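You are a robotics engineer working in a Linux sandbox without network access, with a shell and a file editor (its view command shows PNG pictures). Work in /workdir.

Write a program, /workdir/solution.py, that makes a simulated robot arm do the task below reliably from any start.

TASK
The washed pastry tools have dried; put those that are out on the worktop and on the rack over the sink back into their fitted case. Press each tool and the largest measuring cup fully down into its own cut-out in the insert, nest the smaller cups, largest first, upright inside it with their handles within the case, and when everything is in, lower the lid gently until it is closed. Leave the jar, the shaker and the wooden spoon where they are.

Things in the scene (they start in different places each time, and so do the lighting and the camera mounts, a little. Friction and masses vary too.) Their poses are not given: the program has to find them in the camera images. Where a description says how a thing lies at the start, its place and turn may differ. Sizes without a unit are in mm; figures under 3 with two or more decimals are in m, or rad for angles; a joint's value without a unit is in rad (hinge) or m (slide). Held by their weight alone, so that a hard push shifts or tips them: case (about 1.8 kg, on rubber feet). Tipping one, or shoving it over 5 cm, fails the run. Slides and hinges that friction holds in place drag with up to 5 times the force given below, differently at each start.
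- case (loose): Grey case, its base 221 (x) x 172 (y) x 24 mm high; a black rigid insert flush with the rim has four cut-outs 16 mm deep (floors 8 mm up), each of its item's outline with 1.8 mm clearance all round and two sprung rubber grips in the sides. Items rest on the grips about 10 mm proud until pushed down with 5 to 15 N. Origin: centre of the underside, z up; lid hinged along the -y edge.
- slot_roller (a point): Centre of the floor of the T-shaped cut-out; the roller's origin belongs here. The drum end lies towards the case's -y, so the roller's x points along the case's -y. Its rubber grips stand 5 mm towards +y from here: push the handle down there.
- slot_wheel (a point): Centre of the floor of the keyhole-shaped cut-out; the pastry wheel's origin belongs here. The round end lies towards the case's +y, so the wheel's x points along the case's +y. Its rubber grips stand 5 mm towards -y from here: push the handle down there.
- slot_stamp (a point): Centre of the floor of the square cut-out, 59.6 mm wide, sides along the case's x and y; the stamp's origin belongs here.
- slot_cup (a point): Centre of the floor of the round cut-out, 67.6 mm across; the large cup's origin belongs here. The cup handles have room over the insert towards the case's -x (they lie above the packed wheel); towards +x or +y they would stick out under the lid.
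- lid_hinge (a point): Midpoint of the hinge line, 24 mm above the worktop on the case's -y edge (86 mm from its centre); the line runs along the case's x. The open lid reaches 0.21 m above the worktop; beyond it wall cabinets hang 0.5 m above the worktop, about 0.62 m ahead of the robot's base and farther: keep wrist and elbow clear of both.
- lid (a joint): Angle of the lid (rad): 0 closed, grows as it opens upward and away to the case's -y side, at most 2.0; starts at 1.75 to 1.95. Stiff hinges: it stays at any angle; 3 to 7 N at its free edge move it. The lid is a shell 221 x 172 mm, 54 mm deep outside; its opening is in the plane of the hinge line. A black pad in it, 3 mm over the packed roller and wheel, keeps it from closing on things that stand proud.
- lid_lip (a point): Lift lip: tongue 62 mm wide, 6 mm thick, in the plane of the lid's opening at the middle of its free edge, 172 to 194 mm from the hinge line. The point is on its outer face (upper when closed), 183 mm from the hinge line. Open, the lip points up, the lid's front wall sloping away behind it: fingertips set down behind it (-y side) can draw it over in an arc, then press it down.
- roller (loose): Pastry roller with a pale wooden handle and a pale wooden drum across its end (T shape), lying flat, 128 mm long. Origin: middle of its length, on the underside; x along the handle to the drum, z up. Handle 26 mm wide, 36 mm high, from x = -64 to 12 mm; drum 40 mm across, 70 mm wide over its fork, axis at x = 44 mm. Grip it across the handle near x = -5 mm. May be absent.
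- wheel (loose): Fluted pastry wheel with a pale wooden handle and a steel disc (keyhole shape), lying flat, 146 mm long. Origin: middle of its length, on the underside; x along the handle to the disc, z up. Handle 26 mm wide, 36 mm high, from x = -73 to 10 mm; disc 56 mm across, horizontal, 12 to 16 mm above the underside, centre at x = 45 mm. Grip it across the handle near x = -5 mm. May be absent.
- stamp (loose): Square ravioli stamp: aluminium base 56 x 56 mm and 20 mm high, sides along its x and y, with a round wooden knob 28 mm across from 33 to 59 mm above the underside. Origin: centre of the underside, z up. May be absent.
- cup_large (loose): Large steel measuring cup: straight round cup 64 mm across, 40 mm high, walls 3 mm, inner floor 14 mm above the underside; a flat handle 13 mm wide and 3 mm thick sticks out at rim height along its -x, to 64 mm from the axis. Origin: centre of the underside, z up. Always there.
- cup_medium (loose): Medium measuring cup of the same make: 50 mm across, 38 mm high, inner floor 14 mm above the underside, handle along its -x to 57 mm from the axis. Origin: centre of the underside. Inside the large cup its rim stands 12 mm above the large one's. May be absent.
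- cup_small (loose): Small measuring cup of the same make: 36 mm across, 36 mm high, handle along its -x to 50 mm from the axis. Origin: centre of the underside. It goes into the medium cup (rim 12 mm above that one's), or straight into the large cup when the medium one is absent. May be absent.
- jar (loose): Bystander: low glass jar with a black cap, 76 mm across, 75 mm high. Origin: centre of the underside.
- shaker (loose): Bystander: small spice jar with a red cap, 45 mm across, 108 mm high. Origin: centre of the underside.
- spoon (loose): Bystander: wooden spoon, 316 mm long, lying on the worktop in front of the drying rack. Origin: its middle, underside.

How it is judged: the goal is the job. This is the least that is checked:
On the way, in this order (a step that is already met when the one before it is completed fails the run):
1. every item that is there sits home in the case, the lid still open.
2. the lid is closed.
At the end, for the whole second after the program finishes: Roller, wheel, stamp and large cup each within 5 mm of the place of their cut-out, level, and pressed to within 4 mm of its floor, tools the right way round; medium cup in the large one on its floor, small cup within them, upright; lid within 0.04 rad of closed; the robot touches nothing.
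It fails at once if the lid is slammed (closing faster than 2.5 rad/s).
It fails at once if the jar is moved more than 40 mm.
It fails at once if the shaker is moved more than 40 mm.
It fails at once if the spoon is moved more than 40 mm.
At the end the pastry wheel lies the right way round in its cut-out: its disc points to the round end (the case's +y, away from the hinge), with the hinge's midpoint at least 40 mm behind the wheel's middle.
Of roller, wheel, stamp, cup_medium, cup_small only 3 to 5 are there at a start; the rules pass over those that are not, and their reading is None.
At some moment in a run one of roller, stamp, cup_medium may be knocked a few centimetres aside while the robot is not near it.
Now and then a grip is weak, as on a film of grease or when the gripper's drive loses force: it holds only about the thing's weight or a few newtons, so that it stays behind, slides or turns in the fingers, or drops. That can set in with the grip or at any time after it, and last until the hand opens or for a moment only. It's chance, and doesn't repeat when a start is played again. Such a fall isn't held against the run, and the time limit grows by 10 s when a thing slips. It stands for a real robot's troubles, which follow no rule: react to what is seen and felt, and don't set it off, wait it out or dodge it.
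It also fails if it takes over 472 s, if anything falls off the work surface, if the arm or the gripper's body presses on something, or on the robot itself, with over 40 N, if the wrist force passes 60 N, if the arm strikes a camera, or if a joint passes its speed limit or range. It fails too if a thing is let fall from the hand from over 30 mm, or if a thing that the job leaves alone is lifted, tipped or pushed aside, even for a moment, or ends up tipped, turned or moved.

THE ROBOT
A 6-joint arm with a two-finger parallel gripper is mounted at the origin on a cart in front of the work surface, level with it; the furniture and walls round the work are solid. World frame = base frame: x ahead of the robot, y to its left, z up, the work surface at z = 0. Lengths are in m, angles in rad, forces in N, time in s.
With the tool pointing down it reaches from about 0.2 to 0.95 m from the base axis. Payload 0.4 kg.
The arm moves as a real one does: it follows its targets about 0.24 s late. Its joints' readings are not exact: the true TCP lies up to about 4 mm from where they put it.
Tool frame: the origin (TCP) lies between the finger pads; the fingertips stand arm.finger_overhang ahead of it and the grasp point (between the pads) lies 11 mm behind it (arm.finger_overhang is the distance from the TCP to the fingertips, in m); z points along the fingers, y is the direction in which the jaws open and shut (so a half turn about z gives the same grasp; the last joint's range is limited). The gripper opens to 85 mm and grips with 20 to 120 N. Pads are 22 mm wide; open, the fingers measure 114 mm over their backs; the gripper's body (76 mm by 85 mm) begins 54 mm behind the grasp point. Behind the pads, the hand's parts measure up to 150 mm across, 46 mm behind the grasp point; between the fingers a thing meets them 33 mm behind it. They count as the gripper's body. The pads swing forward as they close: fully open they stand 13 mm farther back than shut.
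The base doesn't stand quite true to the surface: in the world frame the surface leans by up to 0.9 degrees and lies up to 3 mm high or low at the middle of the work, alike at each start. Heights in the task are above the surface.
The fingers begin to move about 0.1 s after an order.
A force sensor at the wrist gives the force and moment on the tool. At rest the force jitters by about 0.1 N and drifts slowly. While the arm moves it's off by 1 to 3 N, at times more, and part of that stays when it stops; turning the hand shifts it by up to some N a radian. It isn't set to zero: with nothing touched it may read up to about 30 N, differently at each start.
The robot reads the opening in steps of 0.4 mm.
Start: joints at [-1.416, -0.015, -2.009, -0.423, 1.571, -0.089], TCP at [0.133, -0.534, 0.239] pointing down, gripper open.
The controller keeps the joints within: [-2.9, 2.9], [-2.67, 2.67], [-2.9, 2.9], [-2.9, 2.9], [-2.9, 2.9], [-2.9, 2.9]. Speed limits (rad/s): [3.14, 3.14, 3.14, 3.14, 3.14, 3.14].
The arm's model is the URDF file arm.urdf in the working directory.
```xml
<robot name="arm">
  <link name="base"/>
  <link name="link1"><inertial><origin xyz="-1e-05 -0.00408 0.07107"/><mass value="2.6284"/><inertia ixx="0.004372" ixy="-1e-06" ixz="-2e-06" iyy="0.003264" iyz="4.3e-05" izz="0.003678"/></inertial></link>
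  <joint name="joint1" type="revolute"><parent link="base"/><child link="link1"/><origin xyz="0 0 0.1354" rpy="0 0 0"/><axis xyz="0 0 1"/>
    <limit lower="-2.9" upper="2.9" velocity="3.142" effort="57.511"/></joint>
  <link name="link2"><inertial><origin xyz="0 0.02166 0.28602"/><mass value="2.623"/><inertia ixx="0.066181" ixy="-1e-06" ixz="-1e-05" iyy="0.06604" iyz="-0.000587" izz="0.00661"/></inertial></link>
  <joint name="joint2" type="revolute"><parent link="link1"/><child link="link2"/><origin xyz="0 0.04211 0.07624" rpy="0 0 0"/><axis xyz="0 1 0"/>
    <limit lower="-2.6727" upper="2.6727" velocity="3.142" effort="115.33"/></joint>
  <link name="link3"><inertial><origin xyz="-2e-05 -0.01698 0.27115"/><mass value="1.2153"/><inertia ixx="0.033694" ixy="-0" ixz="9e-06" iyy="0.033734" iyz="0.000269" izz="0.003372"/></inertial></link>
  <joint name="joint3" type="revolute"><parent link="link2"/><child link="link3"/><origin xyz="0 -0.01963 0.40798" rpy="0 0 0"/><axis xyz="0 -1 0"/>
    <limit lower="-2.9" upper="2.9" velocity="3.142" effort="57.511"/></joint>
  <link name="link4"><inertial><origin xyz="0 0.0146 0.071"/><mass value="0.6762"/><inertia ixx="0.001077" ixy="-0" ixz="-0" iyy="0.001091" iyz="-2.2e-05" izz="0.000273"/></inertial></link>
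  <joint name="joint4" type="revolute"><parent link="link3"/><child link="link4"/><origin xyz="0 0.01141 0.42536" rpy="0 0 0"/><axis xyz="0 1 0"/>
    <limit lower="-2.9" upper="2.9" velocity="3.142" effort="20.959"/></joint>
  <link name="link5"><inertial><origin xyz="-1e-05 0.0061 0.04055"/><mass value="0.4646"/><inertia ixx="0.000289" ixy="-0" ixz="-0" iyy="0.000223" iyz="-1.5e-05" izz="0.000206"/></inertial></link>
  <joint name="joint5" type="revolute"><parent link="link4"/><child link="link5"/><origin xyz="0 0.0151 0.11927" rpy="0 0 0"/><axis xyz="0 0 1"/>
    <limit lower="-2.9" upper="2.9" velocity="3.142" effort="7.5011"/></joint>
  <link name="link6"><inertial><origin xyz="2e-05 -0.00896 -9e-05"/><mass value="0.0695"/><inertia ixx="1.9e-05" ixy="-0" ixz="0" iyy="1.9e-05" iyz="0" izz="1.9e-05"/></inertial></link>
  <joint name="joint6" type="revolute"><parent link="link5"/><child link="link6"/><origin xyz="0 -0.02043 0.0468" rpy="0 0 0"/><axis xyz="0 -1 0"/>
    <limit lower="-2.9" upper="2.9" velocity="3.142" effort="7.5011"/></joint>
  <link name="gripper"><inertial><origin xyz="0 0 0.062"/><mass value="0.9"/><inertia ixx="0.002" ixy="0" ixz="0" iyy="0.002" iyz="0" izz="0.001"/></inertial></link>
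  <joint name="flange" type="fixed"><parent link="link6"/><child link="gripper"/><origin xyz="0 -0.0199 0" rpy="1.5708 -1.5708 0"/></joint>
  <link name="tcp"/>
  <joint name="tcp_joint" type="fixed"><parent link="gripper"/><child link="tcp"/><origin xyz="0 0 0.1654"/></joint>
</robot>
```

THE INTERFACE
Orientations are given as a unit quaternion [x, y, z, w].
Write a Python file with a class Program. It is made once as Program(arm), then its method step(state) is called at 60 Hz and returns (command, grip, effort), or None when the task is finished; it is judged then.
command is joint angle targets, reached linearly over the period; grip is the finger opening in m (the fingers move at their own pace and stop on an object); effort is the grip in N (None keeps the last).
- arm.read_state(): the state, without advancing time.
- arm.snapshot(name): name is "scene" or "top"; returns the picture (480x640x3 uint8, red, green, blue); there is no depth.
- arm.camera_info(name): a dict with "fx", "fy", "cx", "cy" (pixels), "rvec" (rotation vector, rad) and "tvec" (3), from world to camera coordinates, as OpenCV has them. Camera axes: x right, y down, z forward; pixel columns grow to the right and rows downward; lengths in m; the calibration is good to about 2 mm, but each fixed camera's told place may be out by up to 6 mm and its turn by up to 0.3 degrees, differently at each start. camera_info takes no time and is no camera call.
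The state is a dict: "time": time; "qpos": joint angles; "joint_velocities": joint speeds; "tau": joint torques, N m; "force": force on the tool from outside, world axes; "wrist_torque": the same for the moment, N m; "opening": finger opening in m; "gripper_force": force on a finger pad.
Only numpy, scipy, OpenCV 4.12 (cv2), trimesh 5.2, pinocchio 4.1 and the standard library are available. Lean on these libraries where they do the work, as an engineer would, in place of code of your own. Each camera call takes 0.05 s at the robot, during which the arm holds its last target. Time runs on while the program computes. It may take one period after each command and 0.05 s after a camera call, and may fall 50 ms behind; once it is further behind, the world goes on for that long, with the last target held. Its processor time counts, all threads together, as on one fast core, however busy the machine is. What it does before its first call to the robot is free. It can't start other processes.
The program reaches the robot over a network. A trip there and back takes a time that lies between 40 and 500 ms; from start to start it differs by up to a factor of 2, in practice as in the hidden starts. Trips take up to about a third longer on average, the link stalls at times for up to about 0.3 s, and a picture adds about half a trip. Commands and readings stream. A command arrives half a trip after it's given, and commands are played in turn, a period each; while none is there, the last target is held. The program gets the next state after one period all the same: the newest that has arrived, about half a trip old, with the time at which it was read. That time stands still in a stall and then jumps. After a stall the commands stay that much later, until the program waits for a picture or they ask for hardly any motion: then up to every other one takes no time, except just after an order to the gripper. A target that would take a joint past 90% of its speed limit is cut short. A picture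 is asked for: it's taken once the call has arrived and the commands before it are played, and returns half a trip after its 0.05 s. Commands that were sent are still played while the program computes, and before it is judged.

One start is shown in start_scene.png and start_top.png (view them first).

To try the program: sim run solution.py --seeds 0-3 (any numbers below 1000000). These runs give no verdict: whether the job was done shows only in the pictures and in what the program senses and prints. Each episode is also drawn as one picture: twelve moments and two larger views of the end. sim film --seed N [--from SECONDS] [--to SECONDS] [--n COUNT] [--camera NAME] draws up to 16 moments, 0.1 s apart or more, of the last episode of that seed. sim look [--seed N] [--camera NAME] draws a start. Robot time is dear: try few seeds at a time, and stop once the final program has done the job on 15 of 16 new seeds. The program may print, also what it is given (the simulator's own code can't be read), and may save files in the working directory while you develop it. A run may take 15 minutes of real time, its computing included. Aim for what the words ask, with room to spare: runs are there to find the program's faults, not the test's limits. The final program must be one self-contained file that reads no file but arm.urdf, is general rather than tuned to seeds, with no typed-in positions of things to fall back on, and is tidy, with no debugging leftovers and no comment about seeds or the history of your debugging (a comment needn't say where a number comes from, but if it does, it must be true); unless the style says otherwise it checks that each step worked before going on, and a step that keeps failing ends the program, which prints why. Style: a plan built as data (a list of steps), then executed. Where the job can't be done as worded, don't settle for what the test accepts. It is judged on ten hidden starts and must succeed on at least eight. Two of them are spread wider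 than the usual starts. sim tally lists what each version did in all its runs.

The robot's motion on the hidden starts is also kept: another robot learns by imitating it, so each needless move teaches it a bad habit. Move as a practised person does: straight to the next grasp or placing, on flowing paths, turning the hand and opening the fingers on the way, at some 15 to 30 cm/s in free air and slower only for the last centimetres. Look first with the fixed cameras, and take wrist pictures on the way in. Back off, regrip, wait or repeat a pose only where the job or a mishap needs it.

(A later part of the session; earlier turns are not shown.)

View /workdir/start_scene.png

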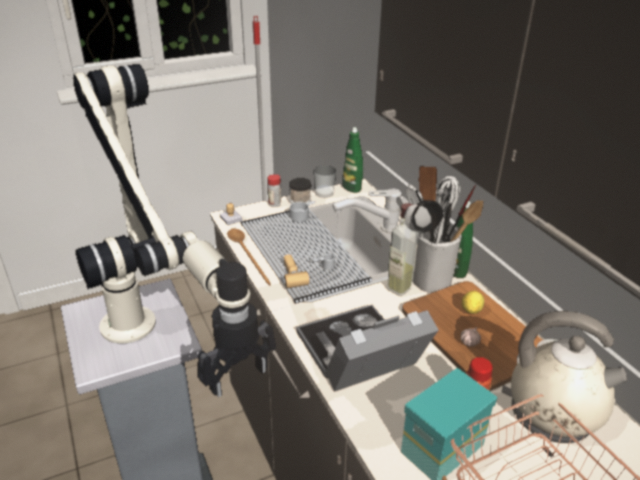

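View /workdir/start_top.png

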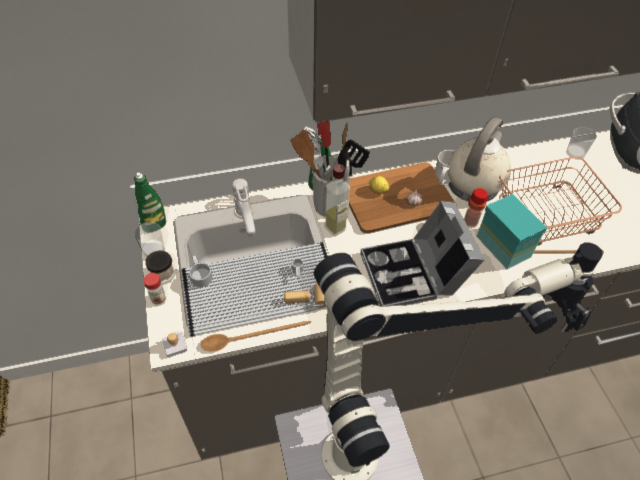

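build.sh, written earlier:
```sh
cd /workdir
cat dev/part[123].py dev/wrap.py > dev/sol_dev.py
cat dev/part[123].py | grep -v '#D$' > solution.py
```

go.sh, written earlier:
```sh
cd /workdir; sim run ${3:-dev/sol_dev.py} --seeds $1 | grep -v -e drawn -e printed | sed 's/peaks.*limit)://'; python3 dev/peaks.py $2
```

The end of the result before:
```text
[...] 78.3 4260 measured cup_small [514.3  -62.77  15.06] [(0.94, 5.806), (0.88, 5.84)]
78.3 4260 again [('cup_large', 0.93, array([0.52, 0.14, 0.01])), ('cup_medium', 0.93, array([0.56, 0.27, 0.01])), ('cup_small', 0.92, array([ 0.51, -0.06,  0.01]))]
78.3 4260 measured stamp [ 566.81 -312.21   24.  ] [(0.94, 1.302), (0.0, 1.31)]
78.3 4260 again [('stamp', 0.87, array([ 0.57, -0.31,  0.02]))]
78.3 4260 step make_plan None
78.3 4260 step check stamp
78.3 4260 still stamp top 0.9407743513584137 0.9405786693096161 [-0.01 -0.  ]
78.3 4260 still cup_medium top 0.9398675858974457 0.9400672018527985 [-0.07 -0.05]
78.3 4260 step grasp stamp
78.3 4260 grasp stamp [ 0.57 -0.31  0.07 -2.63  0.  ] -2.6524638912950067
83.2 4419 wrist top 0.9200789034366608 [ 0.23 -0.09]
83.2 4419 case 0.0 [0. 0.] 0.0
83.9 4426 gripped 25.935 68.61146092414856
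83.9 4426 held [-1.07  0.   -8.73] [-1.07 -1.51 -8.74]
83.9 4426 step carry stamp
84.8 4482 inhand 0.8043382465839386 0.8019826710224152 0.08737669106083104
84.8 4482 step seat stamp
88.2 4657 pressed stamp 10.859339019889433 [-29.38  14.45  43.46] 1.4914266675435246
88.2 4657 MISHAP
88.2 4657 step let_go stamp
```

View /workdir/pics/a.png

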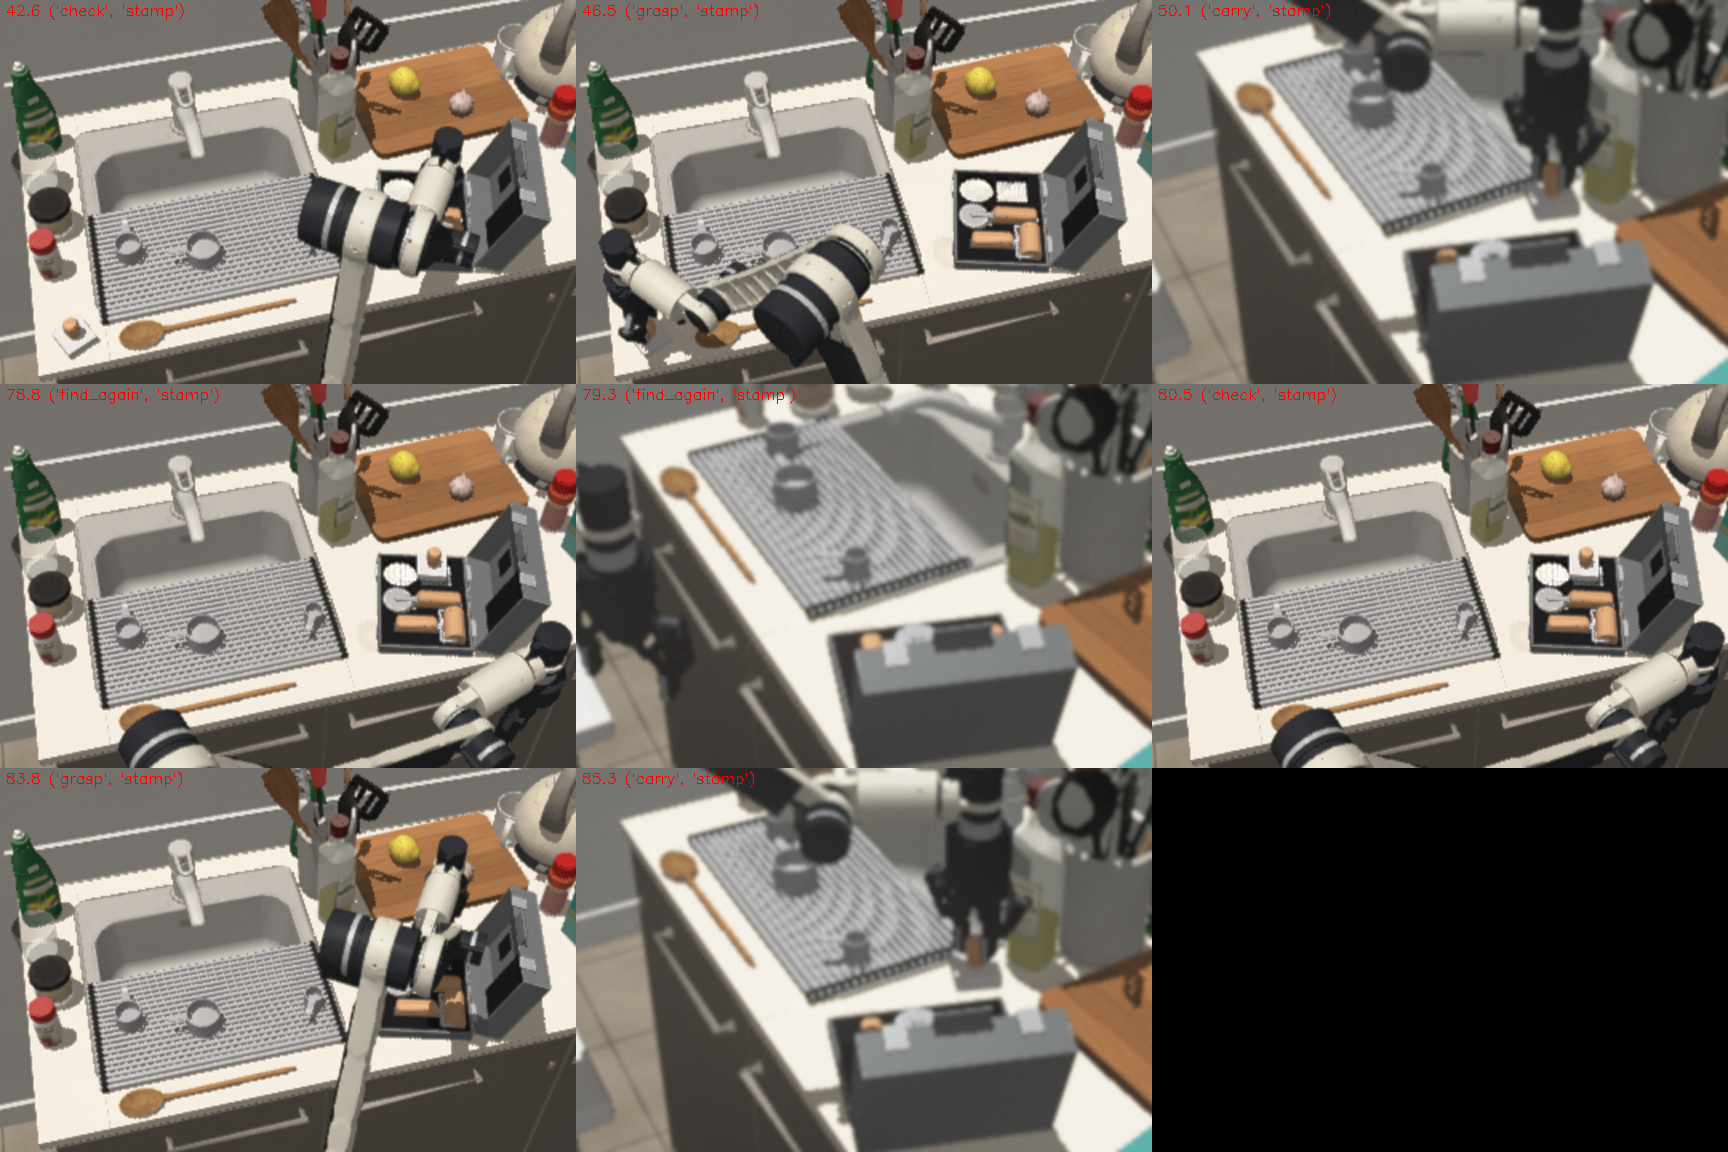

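```bash
cd /workdir && cat dev/part3.py
```

```bash
cd /workdir && cat dev/part1.py; cat dev/inject.py dev/go.sh dev/wrap.py dev/show.py dev/build.sh
```

```bash
cd /workdir && cat dev/part2.py
```

```text
# -------------------------------------------------------------------------------------- motion
# A waypoint is an array (x, y, z, yaw, pitch, roll) of the hand frame, its yaw not wrapped.

FAST, CAREFUL = 0.29, 0.1  # m/s
TURN_SPEED = 1.7
TRAVEL_HEIGHT = 0.1  # of the empty hand
LOOK_POSITION = (0.15, -0.29, 0.15)  # with the hand here, the arm hides nothing from the cameras


def waypoint(T, near_yaw):
    roll, pitch, yaw = pin.rpy.matrixToRpy(T[:3, :3].copy())
    return np.r_[T[:3, 3], near_yaw + wrap(yaw - near_yaw), pitch, roll]


def frame(point):
    return pose(point[:3], *point[3:])


def shifted(point, offset):
    return np.r_[point[:3] + offset, point[3:]]


def backed_off(point, distance):
    return shifted(point, frame(point)[:3, 2] * distance)


def route(start, end):
    """Waypoints from start to end that keep the turning hand away from the tap and the open lid."""
    lane = SPOUT[0] - 0.095

    def gate(point):
        near = point[0] > lane and abs(point[1] - SPOUT[1]) < 0.095
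        return np.r_[lane, point[1:]] if near else point

    def crossing(axis, value):
        if (first[axis] - value) * (last[axis] - value) >= 0:
            return []
        return [first + (last - first) * (value - first[axis]) / (last[axis] - first[axis])]

    first, last = gate(start), gate(end)
    detours = [gate(point) for point in crossing(1, SPOUT[1])]
    detours += [shifted(point, (0, max(-0.2 - point[1], 0), 0)) for point in crossing(0, 0.29)]
    return [first, *sorted(detours, key=lambda point: np.linalg.norm((point - first)[:2])), last, end]


def at_rest(readings, tolerance):
    """Whether the latest of some readings, kept by their time, are all about the same."""
    return len(readings) >= 8 and np.ptp(list(readings.values())[-8:]) < tolerance


class Robot:
    """Motions of the arm, as generators that set the targets for one period each time they yield."""
    BLEND = np.hanning(27) / np.hanning(27).sum()
    LEAD = 0.1  # targets are given this much ahead, which makes up for a part of the arm's lag
    STIFFNESS = 4000.0  # N/m, of the arm against a vertical push
    GIVE = np.array([0, 1 / 2800, 1 / 2100, 1 / 860, 0, 0])  # rad per N m, of the joints that bear it

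    def __init__(self, arm, world, state):
        self.arm, self.world, self.state = arm, world, state
        self.q = self.command = np.array(state["qpos"])
        self.opening, self.effort = 0.085, 70.0
        self.zero_force()

    def target(self):
        return waypoint(self.world.hand(self.q), self.q[0] - self.q[5])

    def position(self):
        return self.world.hand(self.state["qpos"])[:3, 3]

    def zero_force(self):
        self.unloaded, self.touched_at = np.array(self.state["force"]), None

    def load(self):
        return self.state["force"] - self.unloaded

    def holds(self, item):
        return abs(self.state["opening"] - item.width + 0.002) < 0.005

    def aim(self, point, push=0.0):
        """Set the target, and on top of it the joint deflections that press straight down with `push`."""
        q = self.world.joints_for(frame(point), self.q)
        deflection = -push * self.GIVE * self.world.kinematics.jacobian(q)[2]
        self.command = np.clip(q + (q - self.q) * self.LEAD * RATE + deflection, -2.89, 2.89)
        self.q = q

    def follow(self, *legs, opening=None, stop_if=lambda: False):
        """Move through legs of (speed, waypoint, waypoint, ...) in one go, rounding the corners.

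        The fingers go to `opening` once they are well away from where they started.
        """
        points, times = [self.target()], [0.0]
        for speed, *ends in legs:
            for end in ends:
                change = end - points[-1]
                swing = np.arctan2(end[1], end[0]) - np.arctan2(points[-1][1], points[-1][0])
                turn = max(abs(change[3] - swing), 1.5 * np.linalg.norm(change[4:]))
                times.append(times[-1] + max(np.linalg.norm(change[:3]) / speed, turn / TURN_SPEED, 1e-6))
                points.append(end)
        blend = len(self.BLEND) // 2 - 1
        ticks = np.arange(-blend, np.ceil(times[-1] * RATE) + blend + 2) / RATE
        path = np.array([np.interp(ticks, times, column) for column in np.transpose(points)])
        path = ndimage.convolve1d(path, self.BLEND, axis=1, mode="nearest")
        time, pace = ticks[0], 1.0
        while time < ticks[-1] and pace > 0:
            time += pace / RATE
            point = np.array([np.interp(time, ticks, column) for column in path])
            self.aim(point)
            if opening is not None and np.linalg.norm((point - points[0])[:3]) > 0.045:
                self.opening = opening
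            if pace < 1 or stop_if():
                pace -= 1 / 20
            yield
        self.command = self.q

    @staticmethod
    def wait(seconds):
        for _ in range(round(seconds * RATE)):
            yield

    def fingers_stopped(self, below):
        """Wait until the closing fingers are read to have passed an opening and come to rest."""
        openings = {}
        for _ in range(3 * RATE):
            openings[self.state["time"]] = self.state["opening"]
            if self.state["opening"] < below and at_rest(openings, 0.0005):
                return
            yield

    def picture(self, name):
        view = self.world.view(name, self.arm.snapshot(name))
        self.state = self.arm.read_state()
        return view

    def press(self, free, lowest, force):
        """Go down until the hand pushes with `force` (True) or is felt to be at `lowest` (False).

        The readings come late, so the arm is sent only a little below the last height known to be
        free, which at first is `free`. A firm press builds up once the hand has arrived or is held
        up, and lasts until it has stopped sinking. It is mostly made by joint deflections, as a
        low target alone would also push sideways.
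        """
        point, firm = self.target(), force > 10
        depth, speed, lead, heights = point[2], 0.0, 0.0034, {}
        for _ in range(12 * RATE):
            height = heights[self.state["time"]] = self.position()[2]
            push, stalled = self.load()[2], at_rest(heights, 0.0003)
            if push > 4 and self.touched_at is None:
                self.touched_at = height
            if push > force and (stalled or not firm):
                return True
            if height < lowest:
                break
            if firm and (height < free + 0.003 or (stalled and push > 4)):
                lead = min(lead + 0.015 / RATE, (1.3 * force + 8) / self.STIFFNESS)
            free = min(free, height)
            speed = np.clip((depth - free + lead) / 0.15, 0, min(speed + 0.004, 0.045))
            depth -= speed / RATE
            excess = 0.8 * max(free - depth, 0) if firm else 0.0
            point[2] = depth + excess
            self.aim(point, excess * self.STIFFNESS)
            yield
        return False

    def feel_for_opening(self):
        """Slide what is blocked in a small spiral, lightly pressed, until it sinks in (True)."""
        centre, blocked_at = self.target(), self.position()[2]
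        centre[2] = blocked_at - 0.0015
        yield from self.follow((CAREFUL, centre))
        yield from self.wait(0.4)
        angle = 0.0
        while angle < 4.6 * np.pi and np.hypot(*self.load()[:2]) < 15:
            radius = 0.0004 * angle
            angle += 0.007 / RATE / np.hypot(radius, 0.0012)
            self.aim(centre + (radius * np.cos(angle), radius * np.sin(angle), 0, 9 * radius * np.sin(2.5 * angle), 0, 0))
            yield
            if self.position()[2] < blocked_at - 0.0007:
                found = waypoint(self.world.hand(self.state["qpos"]), centre[3])
                yield from self.follow((CAREFUL, np.r_[found[:2], centre[2], found[3], centre[4:]]))
                return True
        return False


# ------------------------------------------------------------------------------ grasp planning

LIFT = 0.055  # the hand comes and goes this far along its own axis


class Grasp(NamedTuple):
    name: str
    point: np.ndarray
    opening: float
    turn: np.ndarray  # of the item in the hand frame
    slot_yaw: float  # of the item in the case frame
    final_yaw: float  # of the hand over the case


def hand_outline(opening):
    """Points on the fingers, the knuckles and the body, in the hand frame, swept along the way in."""
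    def lattice(xs, ys, zs):
        return np.stack(np.meshgrid(xs, np.r_[ys, np.negative(ys)], zs), axis=-1).reshape(-1, 3)

    half = opening / 2 / MM
    fingers = lattice([-11, 0, 11], [half, half + 12], [-8, 10, 30])
    knuckles = lattice([-16, 0, 16], np.linspace(35, 56 + 0.45 * half, 3), np.arange(35, 160, 25))
    body = [(x, y, z) for x, y in circle() * (39, 43) for z in range(60, 220, 25)]
    return np.vstack([fingers, knuckles, body]) * MM


def clearance(points, cylinders):
    beside = np.linalg.norm(points[:, None, :2] - cylinders[:, :2], axis=2) - cylinders[:, 2]
    beyond = np.maximum(cylinders[:, 3] - points[:, 2:], points[:, 2:] - cylinders[:, 4])
    return np.maximum(beside, beyond).min()


def plan_grasp(world, name, hand_yaw):
    """The grasp that has room round it and needs the least turning and leaning."""
    item, T = ITEMS[name], world.item(name)
    hold, obstacles = apply(T, item.hold), world.obstacles(but=name)
    slot = apply(world.case(), (*item.slot, 0))
    opening = min(item.width + 0.022, 0.085)
    outline = hand_outline(opening)
    if item.handle:
        twists = [0, -0.3, 0.3, -0.6, 0.6]
    else:
        twists = np.arange(0, np.pi, np.pi / 8) if name == "stamp" else [0]

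    def within_range(yaw, place):
        return abs(np.arctan2(place[1], place[0]) - 0.09 - yaw) < 2.65

    options = []
    for twist in twists:
        for lean in np.arange(-4, 5) * 0.12:
            for half_turns in range(-4, 3):
                yaw = world.yaws[name] % (2 * np.pi) + twist + half_turns * np.pi
                if not within_range(yaw, hold):
                    continue
                point = backed_off(np.r_[hold + 0.006 * abs(lean) * UP, yaw, lean, 0], tip_reach(item.width))
                room = clearance(apply(frame(point), outline), obstacles)
                cost = 1500 * max(0.007 - room, 0) + 4 * abs(lean) + abs(yaw - hand_yaw)
                cost += 3 * abs(twist) if item.handle else 0
                turn = pose(yaw=yaw, pitch=lean).T @ pose(yaw=world.yaws[name])
                for slot_yaw in item.slot_yaw + np.arange(-4 * np.pi, 4.1 * np.pi, item.symmetry):
                    final = yaw + world.case_yaw + slot_yaw - world.yaws[name]
                    jaws_towards_lid = name == "stamp" and abs(wrap(final - world.case_yaw, np.pi)) < 0.75
                    if within_range(final, slot) and not jaws_towards_lid:
                        options.append((cost + abs(final - yaw), Grasp(name, point, opening, turn, slot_yaw, final)))
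    return min(options, key=lambda option: option[0])[1]


# ------------------------------------------------------------------------------------- the job

class Step(NamedTuple):
    action: str  # the name of a method of Job
    item: str = None


def packing_steps(name):
    return [Step(action, name) for action in ("grasp", "carry", "seat")]


class Job:
    """Works through the plan. A step yields once per period, and raises Mishap if it fails."""
    TRIES = 7
    PRESS_FORCE, TOUCH_FORCE = 19.0, 6.0

    def __init__(self, robot, world):
        self.robot, self.world = robot, world
        self.plan = [Step("make_plan")]
        self.present = []
        self.held = None  # the Grasp in use
        self.lost_at = None

    def run(self):
        failures = Counter()
        while self.plan:
            step = self.plan.pop(0)
            dbg('step',*step,level=2) #D
            try:
                yield from getattr(self, step.action)(step.item) or ()
            except Mishap as mishap:
                subject = step.item or step.action
                dbg('MISHAP') #D
                print(f"{step.action} {step.item or ''}: {mishap}")
                failures[subject] += 1
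                if failures[subject] >= self.TRIES:
                    print(f"Giving up after {self.TRIES} failures with {subject}.")
                    return
                self.plan = [*mishap.recovery, Step("make_plan")]

    def make_plan(self, _):
        """List the steps that are left."""
        if not self.present:
            self.plan = [Step("survey"), Step("make_plan")]
            return
        loose = [name for name in self.present if name not in self.world.packed]
        self.plan = [step for name in loose for step in [Step("check", name), *packing_steps(name)]]
        self.plan.append(Step("close_lid"))

    def risen(self):
        """The waypoint at which the hand has backed off to its travelling height."""
        here = self.robot.target()
        return backed_off(here, max(TRAVEL_HEIGHT - here[2], 0))

    def look_from_aside(self):
        """Take the arm out of the cameras' way, and a picture with each."""
        robot, risen = self.robot, self.risen()
        aside = np.r_[LOOK_POSITION, np.clip(risen[3], -2.5, 0.5), 0, 0]
        yield from robot.follow((FAST, risen, *route(risen, aside)), opening=0.085)
        yield from robot.wait(0.25)
        views = robot.picture("top"), robot.picture("scene")
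        for view in views:
            self.world.sight_wrist(view, robot.state["qpos"], reach=9)
        return views

    def survey(self, _):
        """Find the case and the items that are there."""
        world = self.world
        top, scene = yield from self.look_from_aside()
        world.find_case(top, scene)
        world.find_rack(top, scene)
        world.find_bystanders(top)
        world.hide_known(top)
        world.find_light(top, scene)
        world.find_items(ITEMS, world.item_area(), top, scene, certain=["cup_large"])
        dbg('case',world.belief['case'],world.case_yaw,world.lid_angle,world.light[:2],[(s.name,round(s.score,2)) for s in world.dbg]) #D
        if "cup_large" not in world.yaws:
            raise Mishap("the large cup is not to be seen")
        self.present = [name for name in ITEMS if name in world.yaws]

    def find_again(self, name):
        """After a mishap, look for all the loose items anew, on the case too."""
        world = self.world
        top, scene = yield from self.look_from_aside()
        loose = [other for other in self.present if other not in world.packed]
        for view in (top, scene):
            world.hide_known(view)
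        world.belief.loosen("case", [0.002, 0.002, 0])
        world.sight_case(top, reach=6)
        world.find_items(loose, world.item_area(), top, scene, certain=loose)
        dbg('again',[(s.name,round(s.score,2),s.position) for s in world.dbg]) #D
        missing = [other for other in loose if other not in world.yaws]
        world.find_items(missing, world.case_area(), top, scene, certain=missing)
        dbg('again',[(s.name,round(s.score,2),s.position) for s in world.dbg]) #D
        if name not in world.yaws:
            may_have_fallen_in = [Step("push_home", name)] if self.held and self.held.name == name else []
            raise Mishap("it is nowhere to be seen standing upright", *may_have_fallen_in)

    def check(self, name):
        """See, from where the arm is, that nothing has been knocked aside."""
        robot, world = self.robot, self.world
        doubtful = MAY_BE_KNOCKED & world.yaws.keys() if world.packed or name in MAY_BE_KNOCKED else set()
        views = []
        for camera in ("top", "scene"):
            if doubtful:
                views.append(robot.picture(camera))
                world.hide_known(views[-1])
                world.hide_arm(views[-1], robot.state["qpos"])
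                verdicts = {other: world.still_in_place(other, views[-1]) for other in doubtful}
                doubtful = {other for other, there in verdicts.items()
                            if there is False or (there is None and (other == name or camera == "scene"))}
        if doubtful:
            doubtful |= {other for other in world.yaws if world.still_in_place(other, views[0]) is False}
            world.find_items(sorted(doubtful), world.item_area(), *views, certain=[])
            dbg('KNOCK',doubtful,[(s.name,round(s.score,2),s.position) for s in world.dbg]) #D
        if name not in world.yaws:
            yield from self.find_again(name)

    def grasp(self, name):
        robot, world, item = self.robot, self.world, ITEMS[name]
        risen = self.risen()
        grasp = self.held = plan_grasp(world, name, risen[3])
        dbg('grasp',name,grasp.point[:5],grasp.final_yaw,level=1+(grasp.point[4]==0)) #D
        way = route(risen, backed_off(grasp.point, LIFT))
        yield from robot.follow((FAST, risen, *way), (0.16, grasp.point), opening=grasp.opening)
        yield from robot.wait(0.1)
        robot.opening = 0.0
        yield from robot.wait(0.15)
        top = robot.picture("top")
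        world.sight_wrist(top, robot.state["qpos"])
        world.hide_known(top)
        world.hide_arm(top, robot.state["qpos"])
        world.sight_case(top, reach=3, rounds=2)
        yield from robot.fingers_stopped(below=item.width + 0.005)
        for _ in range(3):
            if not robot.holds(item) or robot.state["gripper_force"] > 0.4 * robot.effort:
                break
            print(f"grasp {name}: the grip is weak, gripping anew")
            robot.opening = grasp.opening
            yield from robot.wait(0.3)
            robot.opening = 0.0
            yield from robot.wait(0.9)
            yield from robot.fingers_stopped(below=item.width + 0.005)
        dbg('gripped',robot.state['opening']*1e3,robot.state['gripper_force'],level=2) #D
        if not robot.holds(item):
            raise Mishap("the fingers did not close on it", Step("let_go", name), Step("find_again", name))
        world.take(name, robot.state["qpos"], grasp.turn)

    def over_slot(self, name, height, ahead=0.0):
        """The waypoint at which the held item's underside is at a height over its place."""
        x, y = ITEMS[name].slot
        T = self.world.case() @ pose((x, y + ahead, height), self.held.slot_yaw)
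        return waypoint(T @ np.linalg.inv(self.world.held(name)), self.held.final_yaw)

    def grip_lost(self):
        """Whether the fingers have closed on nothing; notes where the hand was by then."""
        self.lost_at = self.robot.position()
        return not self.robot.holds(ITEMS[self.held.name])

    def look_at_hand(self):
        """A picture of what is held. The first visit also ties the cameras to the arm at the case."""
        robot, world = self.robot, self.world
        if world.packed:
            return robot.picture("scene")
        yield from robot.wait(0.25)
        scene = robot.picture("scene")
        world.sight_wrist(scene, robot.state["qpos"])
        world.sight_wrist(robot.picture("top"), robot.state["qpos"])
        return scene

    def carry(self, name):
        """Bring the item to the case, where the scene camera still sees it over the lid."""
        robot, world, item = self.robot, self.world, ITEMS[name]
        start, yaw = robot.target(), world.yaws.pop(name)
        lifted = backed_off(start, LIFT)
        hover = self.over_slot(name, 0.085, ahead=0.02 if item.handle else 0.08)
        yield from robot.follow((0.2, lifted), (FAST, *route(lifted, hover)), stop_if=self.grip_lost)
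        if robot.holds(item):
            scene = yield from self.look_at_hand()
        elif np.linalg.norm(self.lost_at - start[:3]) < item.height - item.hold[2] + 0.014:
            world.yaws[name], robot.opening = yaw, self.held.opening
            raise Mishap("it stayed behind", *packing_steps(name))
        if not robot.holds(item):
            raise Mishap("it slipped out of the fingers", Step("find_again", name))
        if world.has_tilted(name, scene, robot.state["qpos"]):
            raise Mishap("it has turned in the fingers", Step("set_down", name), Step("find_again", name))

    def levels(self, name):
        """Heights of the rim and the floor of what the item goes into, and the force that seats it."""
        cups = [other for other in self.world.packed if ITEMS[other].handle]
        if not (ITEMS[name].handle and cups):
            return RIM_HEIGHT, FLOOR_HEIGHT, self.PRESS_FORCE
        underside = self.world.packed[cups[-1]][2, 3]
        return underside + ITEMS[cups[-1]].height, underside + CUP_FLOOR, self.TOUCH_FORCE

    def seat(self, name):
        """Lower the item into its place and press it home without letting go."""
        robot, world, item = self.robot, self.world, ITEMS[name]
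        rim, floor, force = self.levels(name)
        at_rim, at_floor = (self.over_slot(name, height)[2] for height in (rim, floor))
        robot.zero_force()
        yield from robot.follow((0.2, self.over_slot(name, max(0.07, rim + 0.022))),
                                (CAREFUL, self.over_slot(name, rim + 0.002)), stop_if=self.grip_lost)
        if not robot.holds(item):
            over_its_place = np.linalg.norm(self.lost_at[:2] - self.over_slot(name, rim)[:2]) < 0.004
            raise Mishap("it slipped out of the fingers", Step("push_home" if over_its_place else "find_again", name))
        in_cut_out, free = floor == FLOOR_HEIGHT, at_floor
        check_by_touch = Step("let_go", name), Step("push_home", name)

        blocked = yield from robot.press(at_rim, at_rim - 0.0025, self.TOUCH_FORCE)
        if blocked: dbg('BLOCKED',(robot.position()[2]-at_rim)*1e3) #D
        if blocked and in_cut_out:  # an item that has slid in the fingers meets the rubber grips early
            contact = robot.position()[2]
            blocked = yield from robot.press(contact, contact - 0.003, force)
            free = at_floor if blocked else max(at_floor, contact - 0.008)
        if blocked:
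            if not (yield from robot.feel_for_opening()):
                take_anew = Step("set_down", name), Step("find_again", name)
                raise Mishap("it does not go in", *(check_by_touch if in_cut_out else take_anew))
            dbg('FOUND',(robot.target()-self.over_slot(name,rim))*1e3) #D
            robot.touched_at = None

        stopped = yield from robot.press(free, at_floor - 0.0035, force)
        height = robot.position()[2]
        as_expected = abs(height - at_floor) < (0.0025 if in_cut_out else 0.005)
        through_the_grips = stopped and 0 < height - at_floor < 0.006 and 0.0065 < robot.touched_at - height < 0.0115
        dbg('pressed',name,(height-at_floor)*1e3,robot.load(),robot.touched_at and (robot.touched_at-height)*1e3) #D
        if not (stopped and robot.holds(item) and (as_expected or through_the_grips)):
            raise Mishap("it was not felt to stop on the floor", *check_by_touch)
        if in_cut_out and as_expected:
            world.feel_home(name, robot.state["qpos"])
        world.packed[name] = pose((*item.slot, floor), self.held.slot_yaw)
        yield from self.let_go(name)

    def let_go(self, name):
        """Take the load off the hand while the fingers open."""
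        robot = self.robot
        start = robot.target()
        for height in np.linspace(start[2], max(start[2], robot.position()[2] + 0.001), 10):
            robot.aim(np.r_[start[:2], height, start[3:]])
            yield
        robot.command, robot.opening = robot.q, max(ITEMS[name].width, robot.state["opening"]) + 0.01
        yield from robot.wait(0.1)

    def push_home(self, name):
        """Press on the item with the fingertips; the height at which they stop tells if it is home."""
        robot, world, item = self.robot, self.world, ITEMS[name]
        rim, floor, force = self.levels(name)
        opening = item.width - 0.01 if item.handle else 0.0
        home = pose((*item.slot, floor), self.held.slot_yaw)
        top = apply(world.case() @ home, (item.hold[0], 0, item.height + tip_reach(opening)))
        above = np.r_[top + (rim - floor + 0.005) * UP, self.held.final_yaw, 0, 0]
        far = np.linalg.norm(robot.target()[:2] - above[:2]) > 0.02
        way = [self.risen(), *route(self.risen(), backed_off(above, 0.03))] if far else []
        yield from robot.follow((FAST, *way), (CAREFUL, above), opening=opening)
        robot.opening = opening
        yield from robot.wait(0.4)
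        robot.zero_force()
        stopped = yield from robot.press(above[2] - 0.005, top[2] - 0.004, self.TOUCH_FORCE)
        if stopped:
            stopped = yield from robot.press(robot.position()[2], top[2] - 0.004, force)
        proud = robot.position()[2] - top[2]
        dbg('pushed',name,proud*1e3,robot.load()[2]) #D
        yield from robot.follow((CAREFUL, backed_off(robot.target(), 0.015)))
        if not stopped or proud > 0.003:
            raise Mishap("it does not sit home", Step("find_again", name))
        world.packed[name] = home

    def set_down(self, name):
        """Put the held item on a free part of the rack, to take it anew."""
        robot, world, item = self.robot, self.world, ITEMS[name]
        risen, held = shifted(self.risen(), 0.01 * UP), world.held(name)
        spot = world.free_spot(name, frame(risen) @ held)
        down = waypoint(spot @ np.linalg.inv(held), risen[3])
        down[4] = np.clip(down[4], -0.4, 0.4)
        down[2] += RACK_HEIGHT - item.whole().at(frame(down) @ held).quads[..., 2].min() + 0.008
        yield from robot.follow((0.2, risen, np.r_[down[:2], max(risen[2], down[2]), down[3:]]), (CAREFUL, down))
        robot.zero_force()
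        yield from robot.press(down[2], RACK_HEIGHT + item.hold[2], self.TOUCH_FORCE)
        yield from self.let_go(name)

    def on_lip(self, angle, side, gap=0.0):
        """The waypoint at which the shut fingertips lie against the outer face of the lid's lip.

        While the lid is steep the side of the fingers draws the lip's edge; later their tips press
        on its face. The hand leans away from the lid's front wall as that comes upright.
        """
        lean = np.interp(angle, (0.5, 1.9), (0.36, 0.1))
        lid, hand = pose(HINGE, roll=angle), pose(roll=-lean)
        if angle + lean > np.pi / 2:
            tips = apply(lid, (0, 0.194, 0.006)) - apply(hand, (0, 0.011 + gap, 0.012))
        else:
            radius = max(0.182, 0.176 + 0.022 * np.cos(angle + lean))
            tips = apply(lid, (0, radius, 0.006)) - apply(hand, (0, 0.011, 0))
        T = self.world.case() @ pose(tips) @ hand @ pose(tip_reach(0) * UP, side)
        return waypoint(T, self.world.case_yaw + side)

    def close_lid(self, _):
        """Set the fingertips down behind the lip, draw the lid over and press it shut."""
        robot, world = self.robot, self.world
        risen = self.risen()
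        side = np.copysign(np.pi / 2, risen[3] - world.case_yaw)
        behind = self.on_lip(world.lid_angle, side, gap=0.008)
        over = backed_off(behind, 0.04)
        before = shifted(over, apply(pose(yaw=world.case_yaw), (0, 0.06, 0)))
        if risen[0] < WORK_AREA[0, 0]:  # coming from aside, the way leads over the lid
            risen[2] = before[2] = 0.26
        arc = [self.on_lip(angle, side) for angle in np.linspace(world.lid_angle, 0.015, 30)]
        yield from robot.follow((FAST, risen, before), (0.2, over), (CAREFUL, behind), (0.05, arc[0]),
                                (0.16, *arc[1:-2]), (0.06, *arc[-2:]), opening=0.0, stop_if=lambda: robot.load()[2] > 30)
        shut = self.on_lip(0.0, side)[2]
        for force in (14.0, 28.0):
            stopped = yield from robot.press(robot.target()[2], shut - 0.008, force)
            closed = stopped and robot.position()[2] < shut + 0.001
            dbg('lid',(robot.position()[2] - shut)*1e3,robot.load()[2]) #D
            if closed:
                break
        yield from robot.follow((0.2, backed_off(robot.target(), 0.07)))
        if not closed:
            raise Mishap("the lid was not felt to shut", Step("find_lid"))

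    def find_lid(self, _):
        _, scene = yield from self.look_from_aside()
        self.world.belief.loosen("case", [0.01, 0.01, 0])
        self.world.sight_lid(scene, np.arange(0.02, 2.01, 0.06))


class Program:
    def __init__(self, arm):
        self.arm, self.kinematics = arm, Kinematics()
        self.robot = self.job = None

    def step(self, state):
        if self.job is None:
            world = World({name: self.arm.camera_info(name) for name in CAMERA_BLUR}, self.kinematics)
            self.robot = Robot(self.arm, world, state)
            self.job = Job(self.robot, world).run()
        self.robot.state = state
        if next(self.job, "finished"):
            return None
        return self.robot.command, self.robot.opening, self.robot.effort
```

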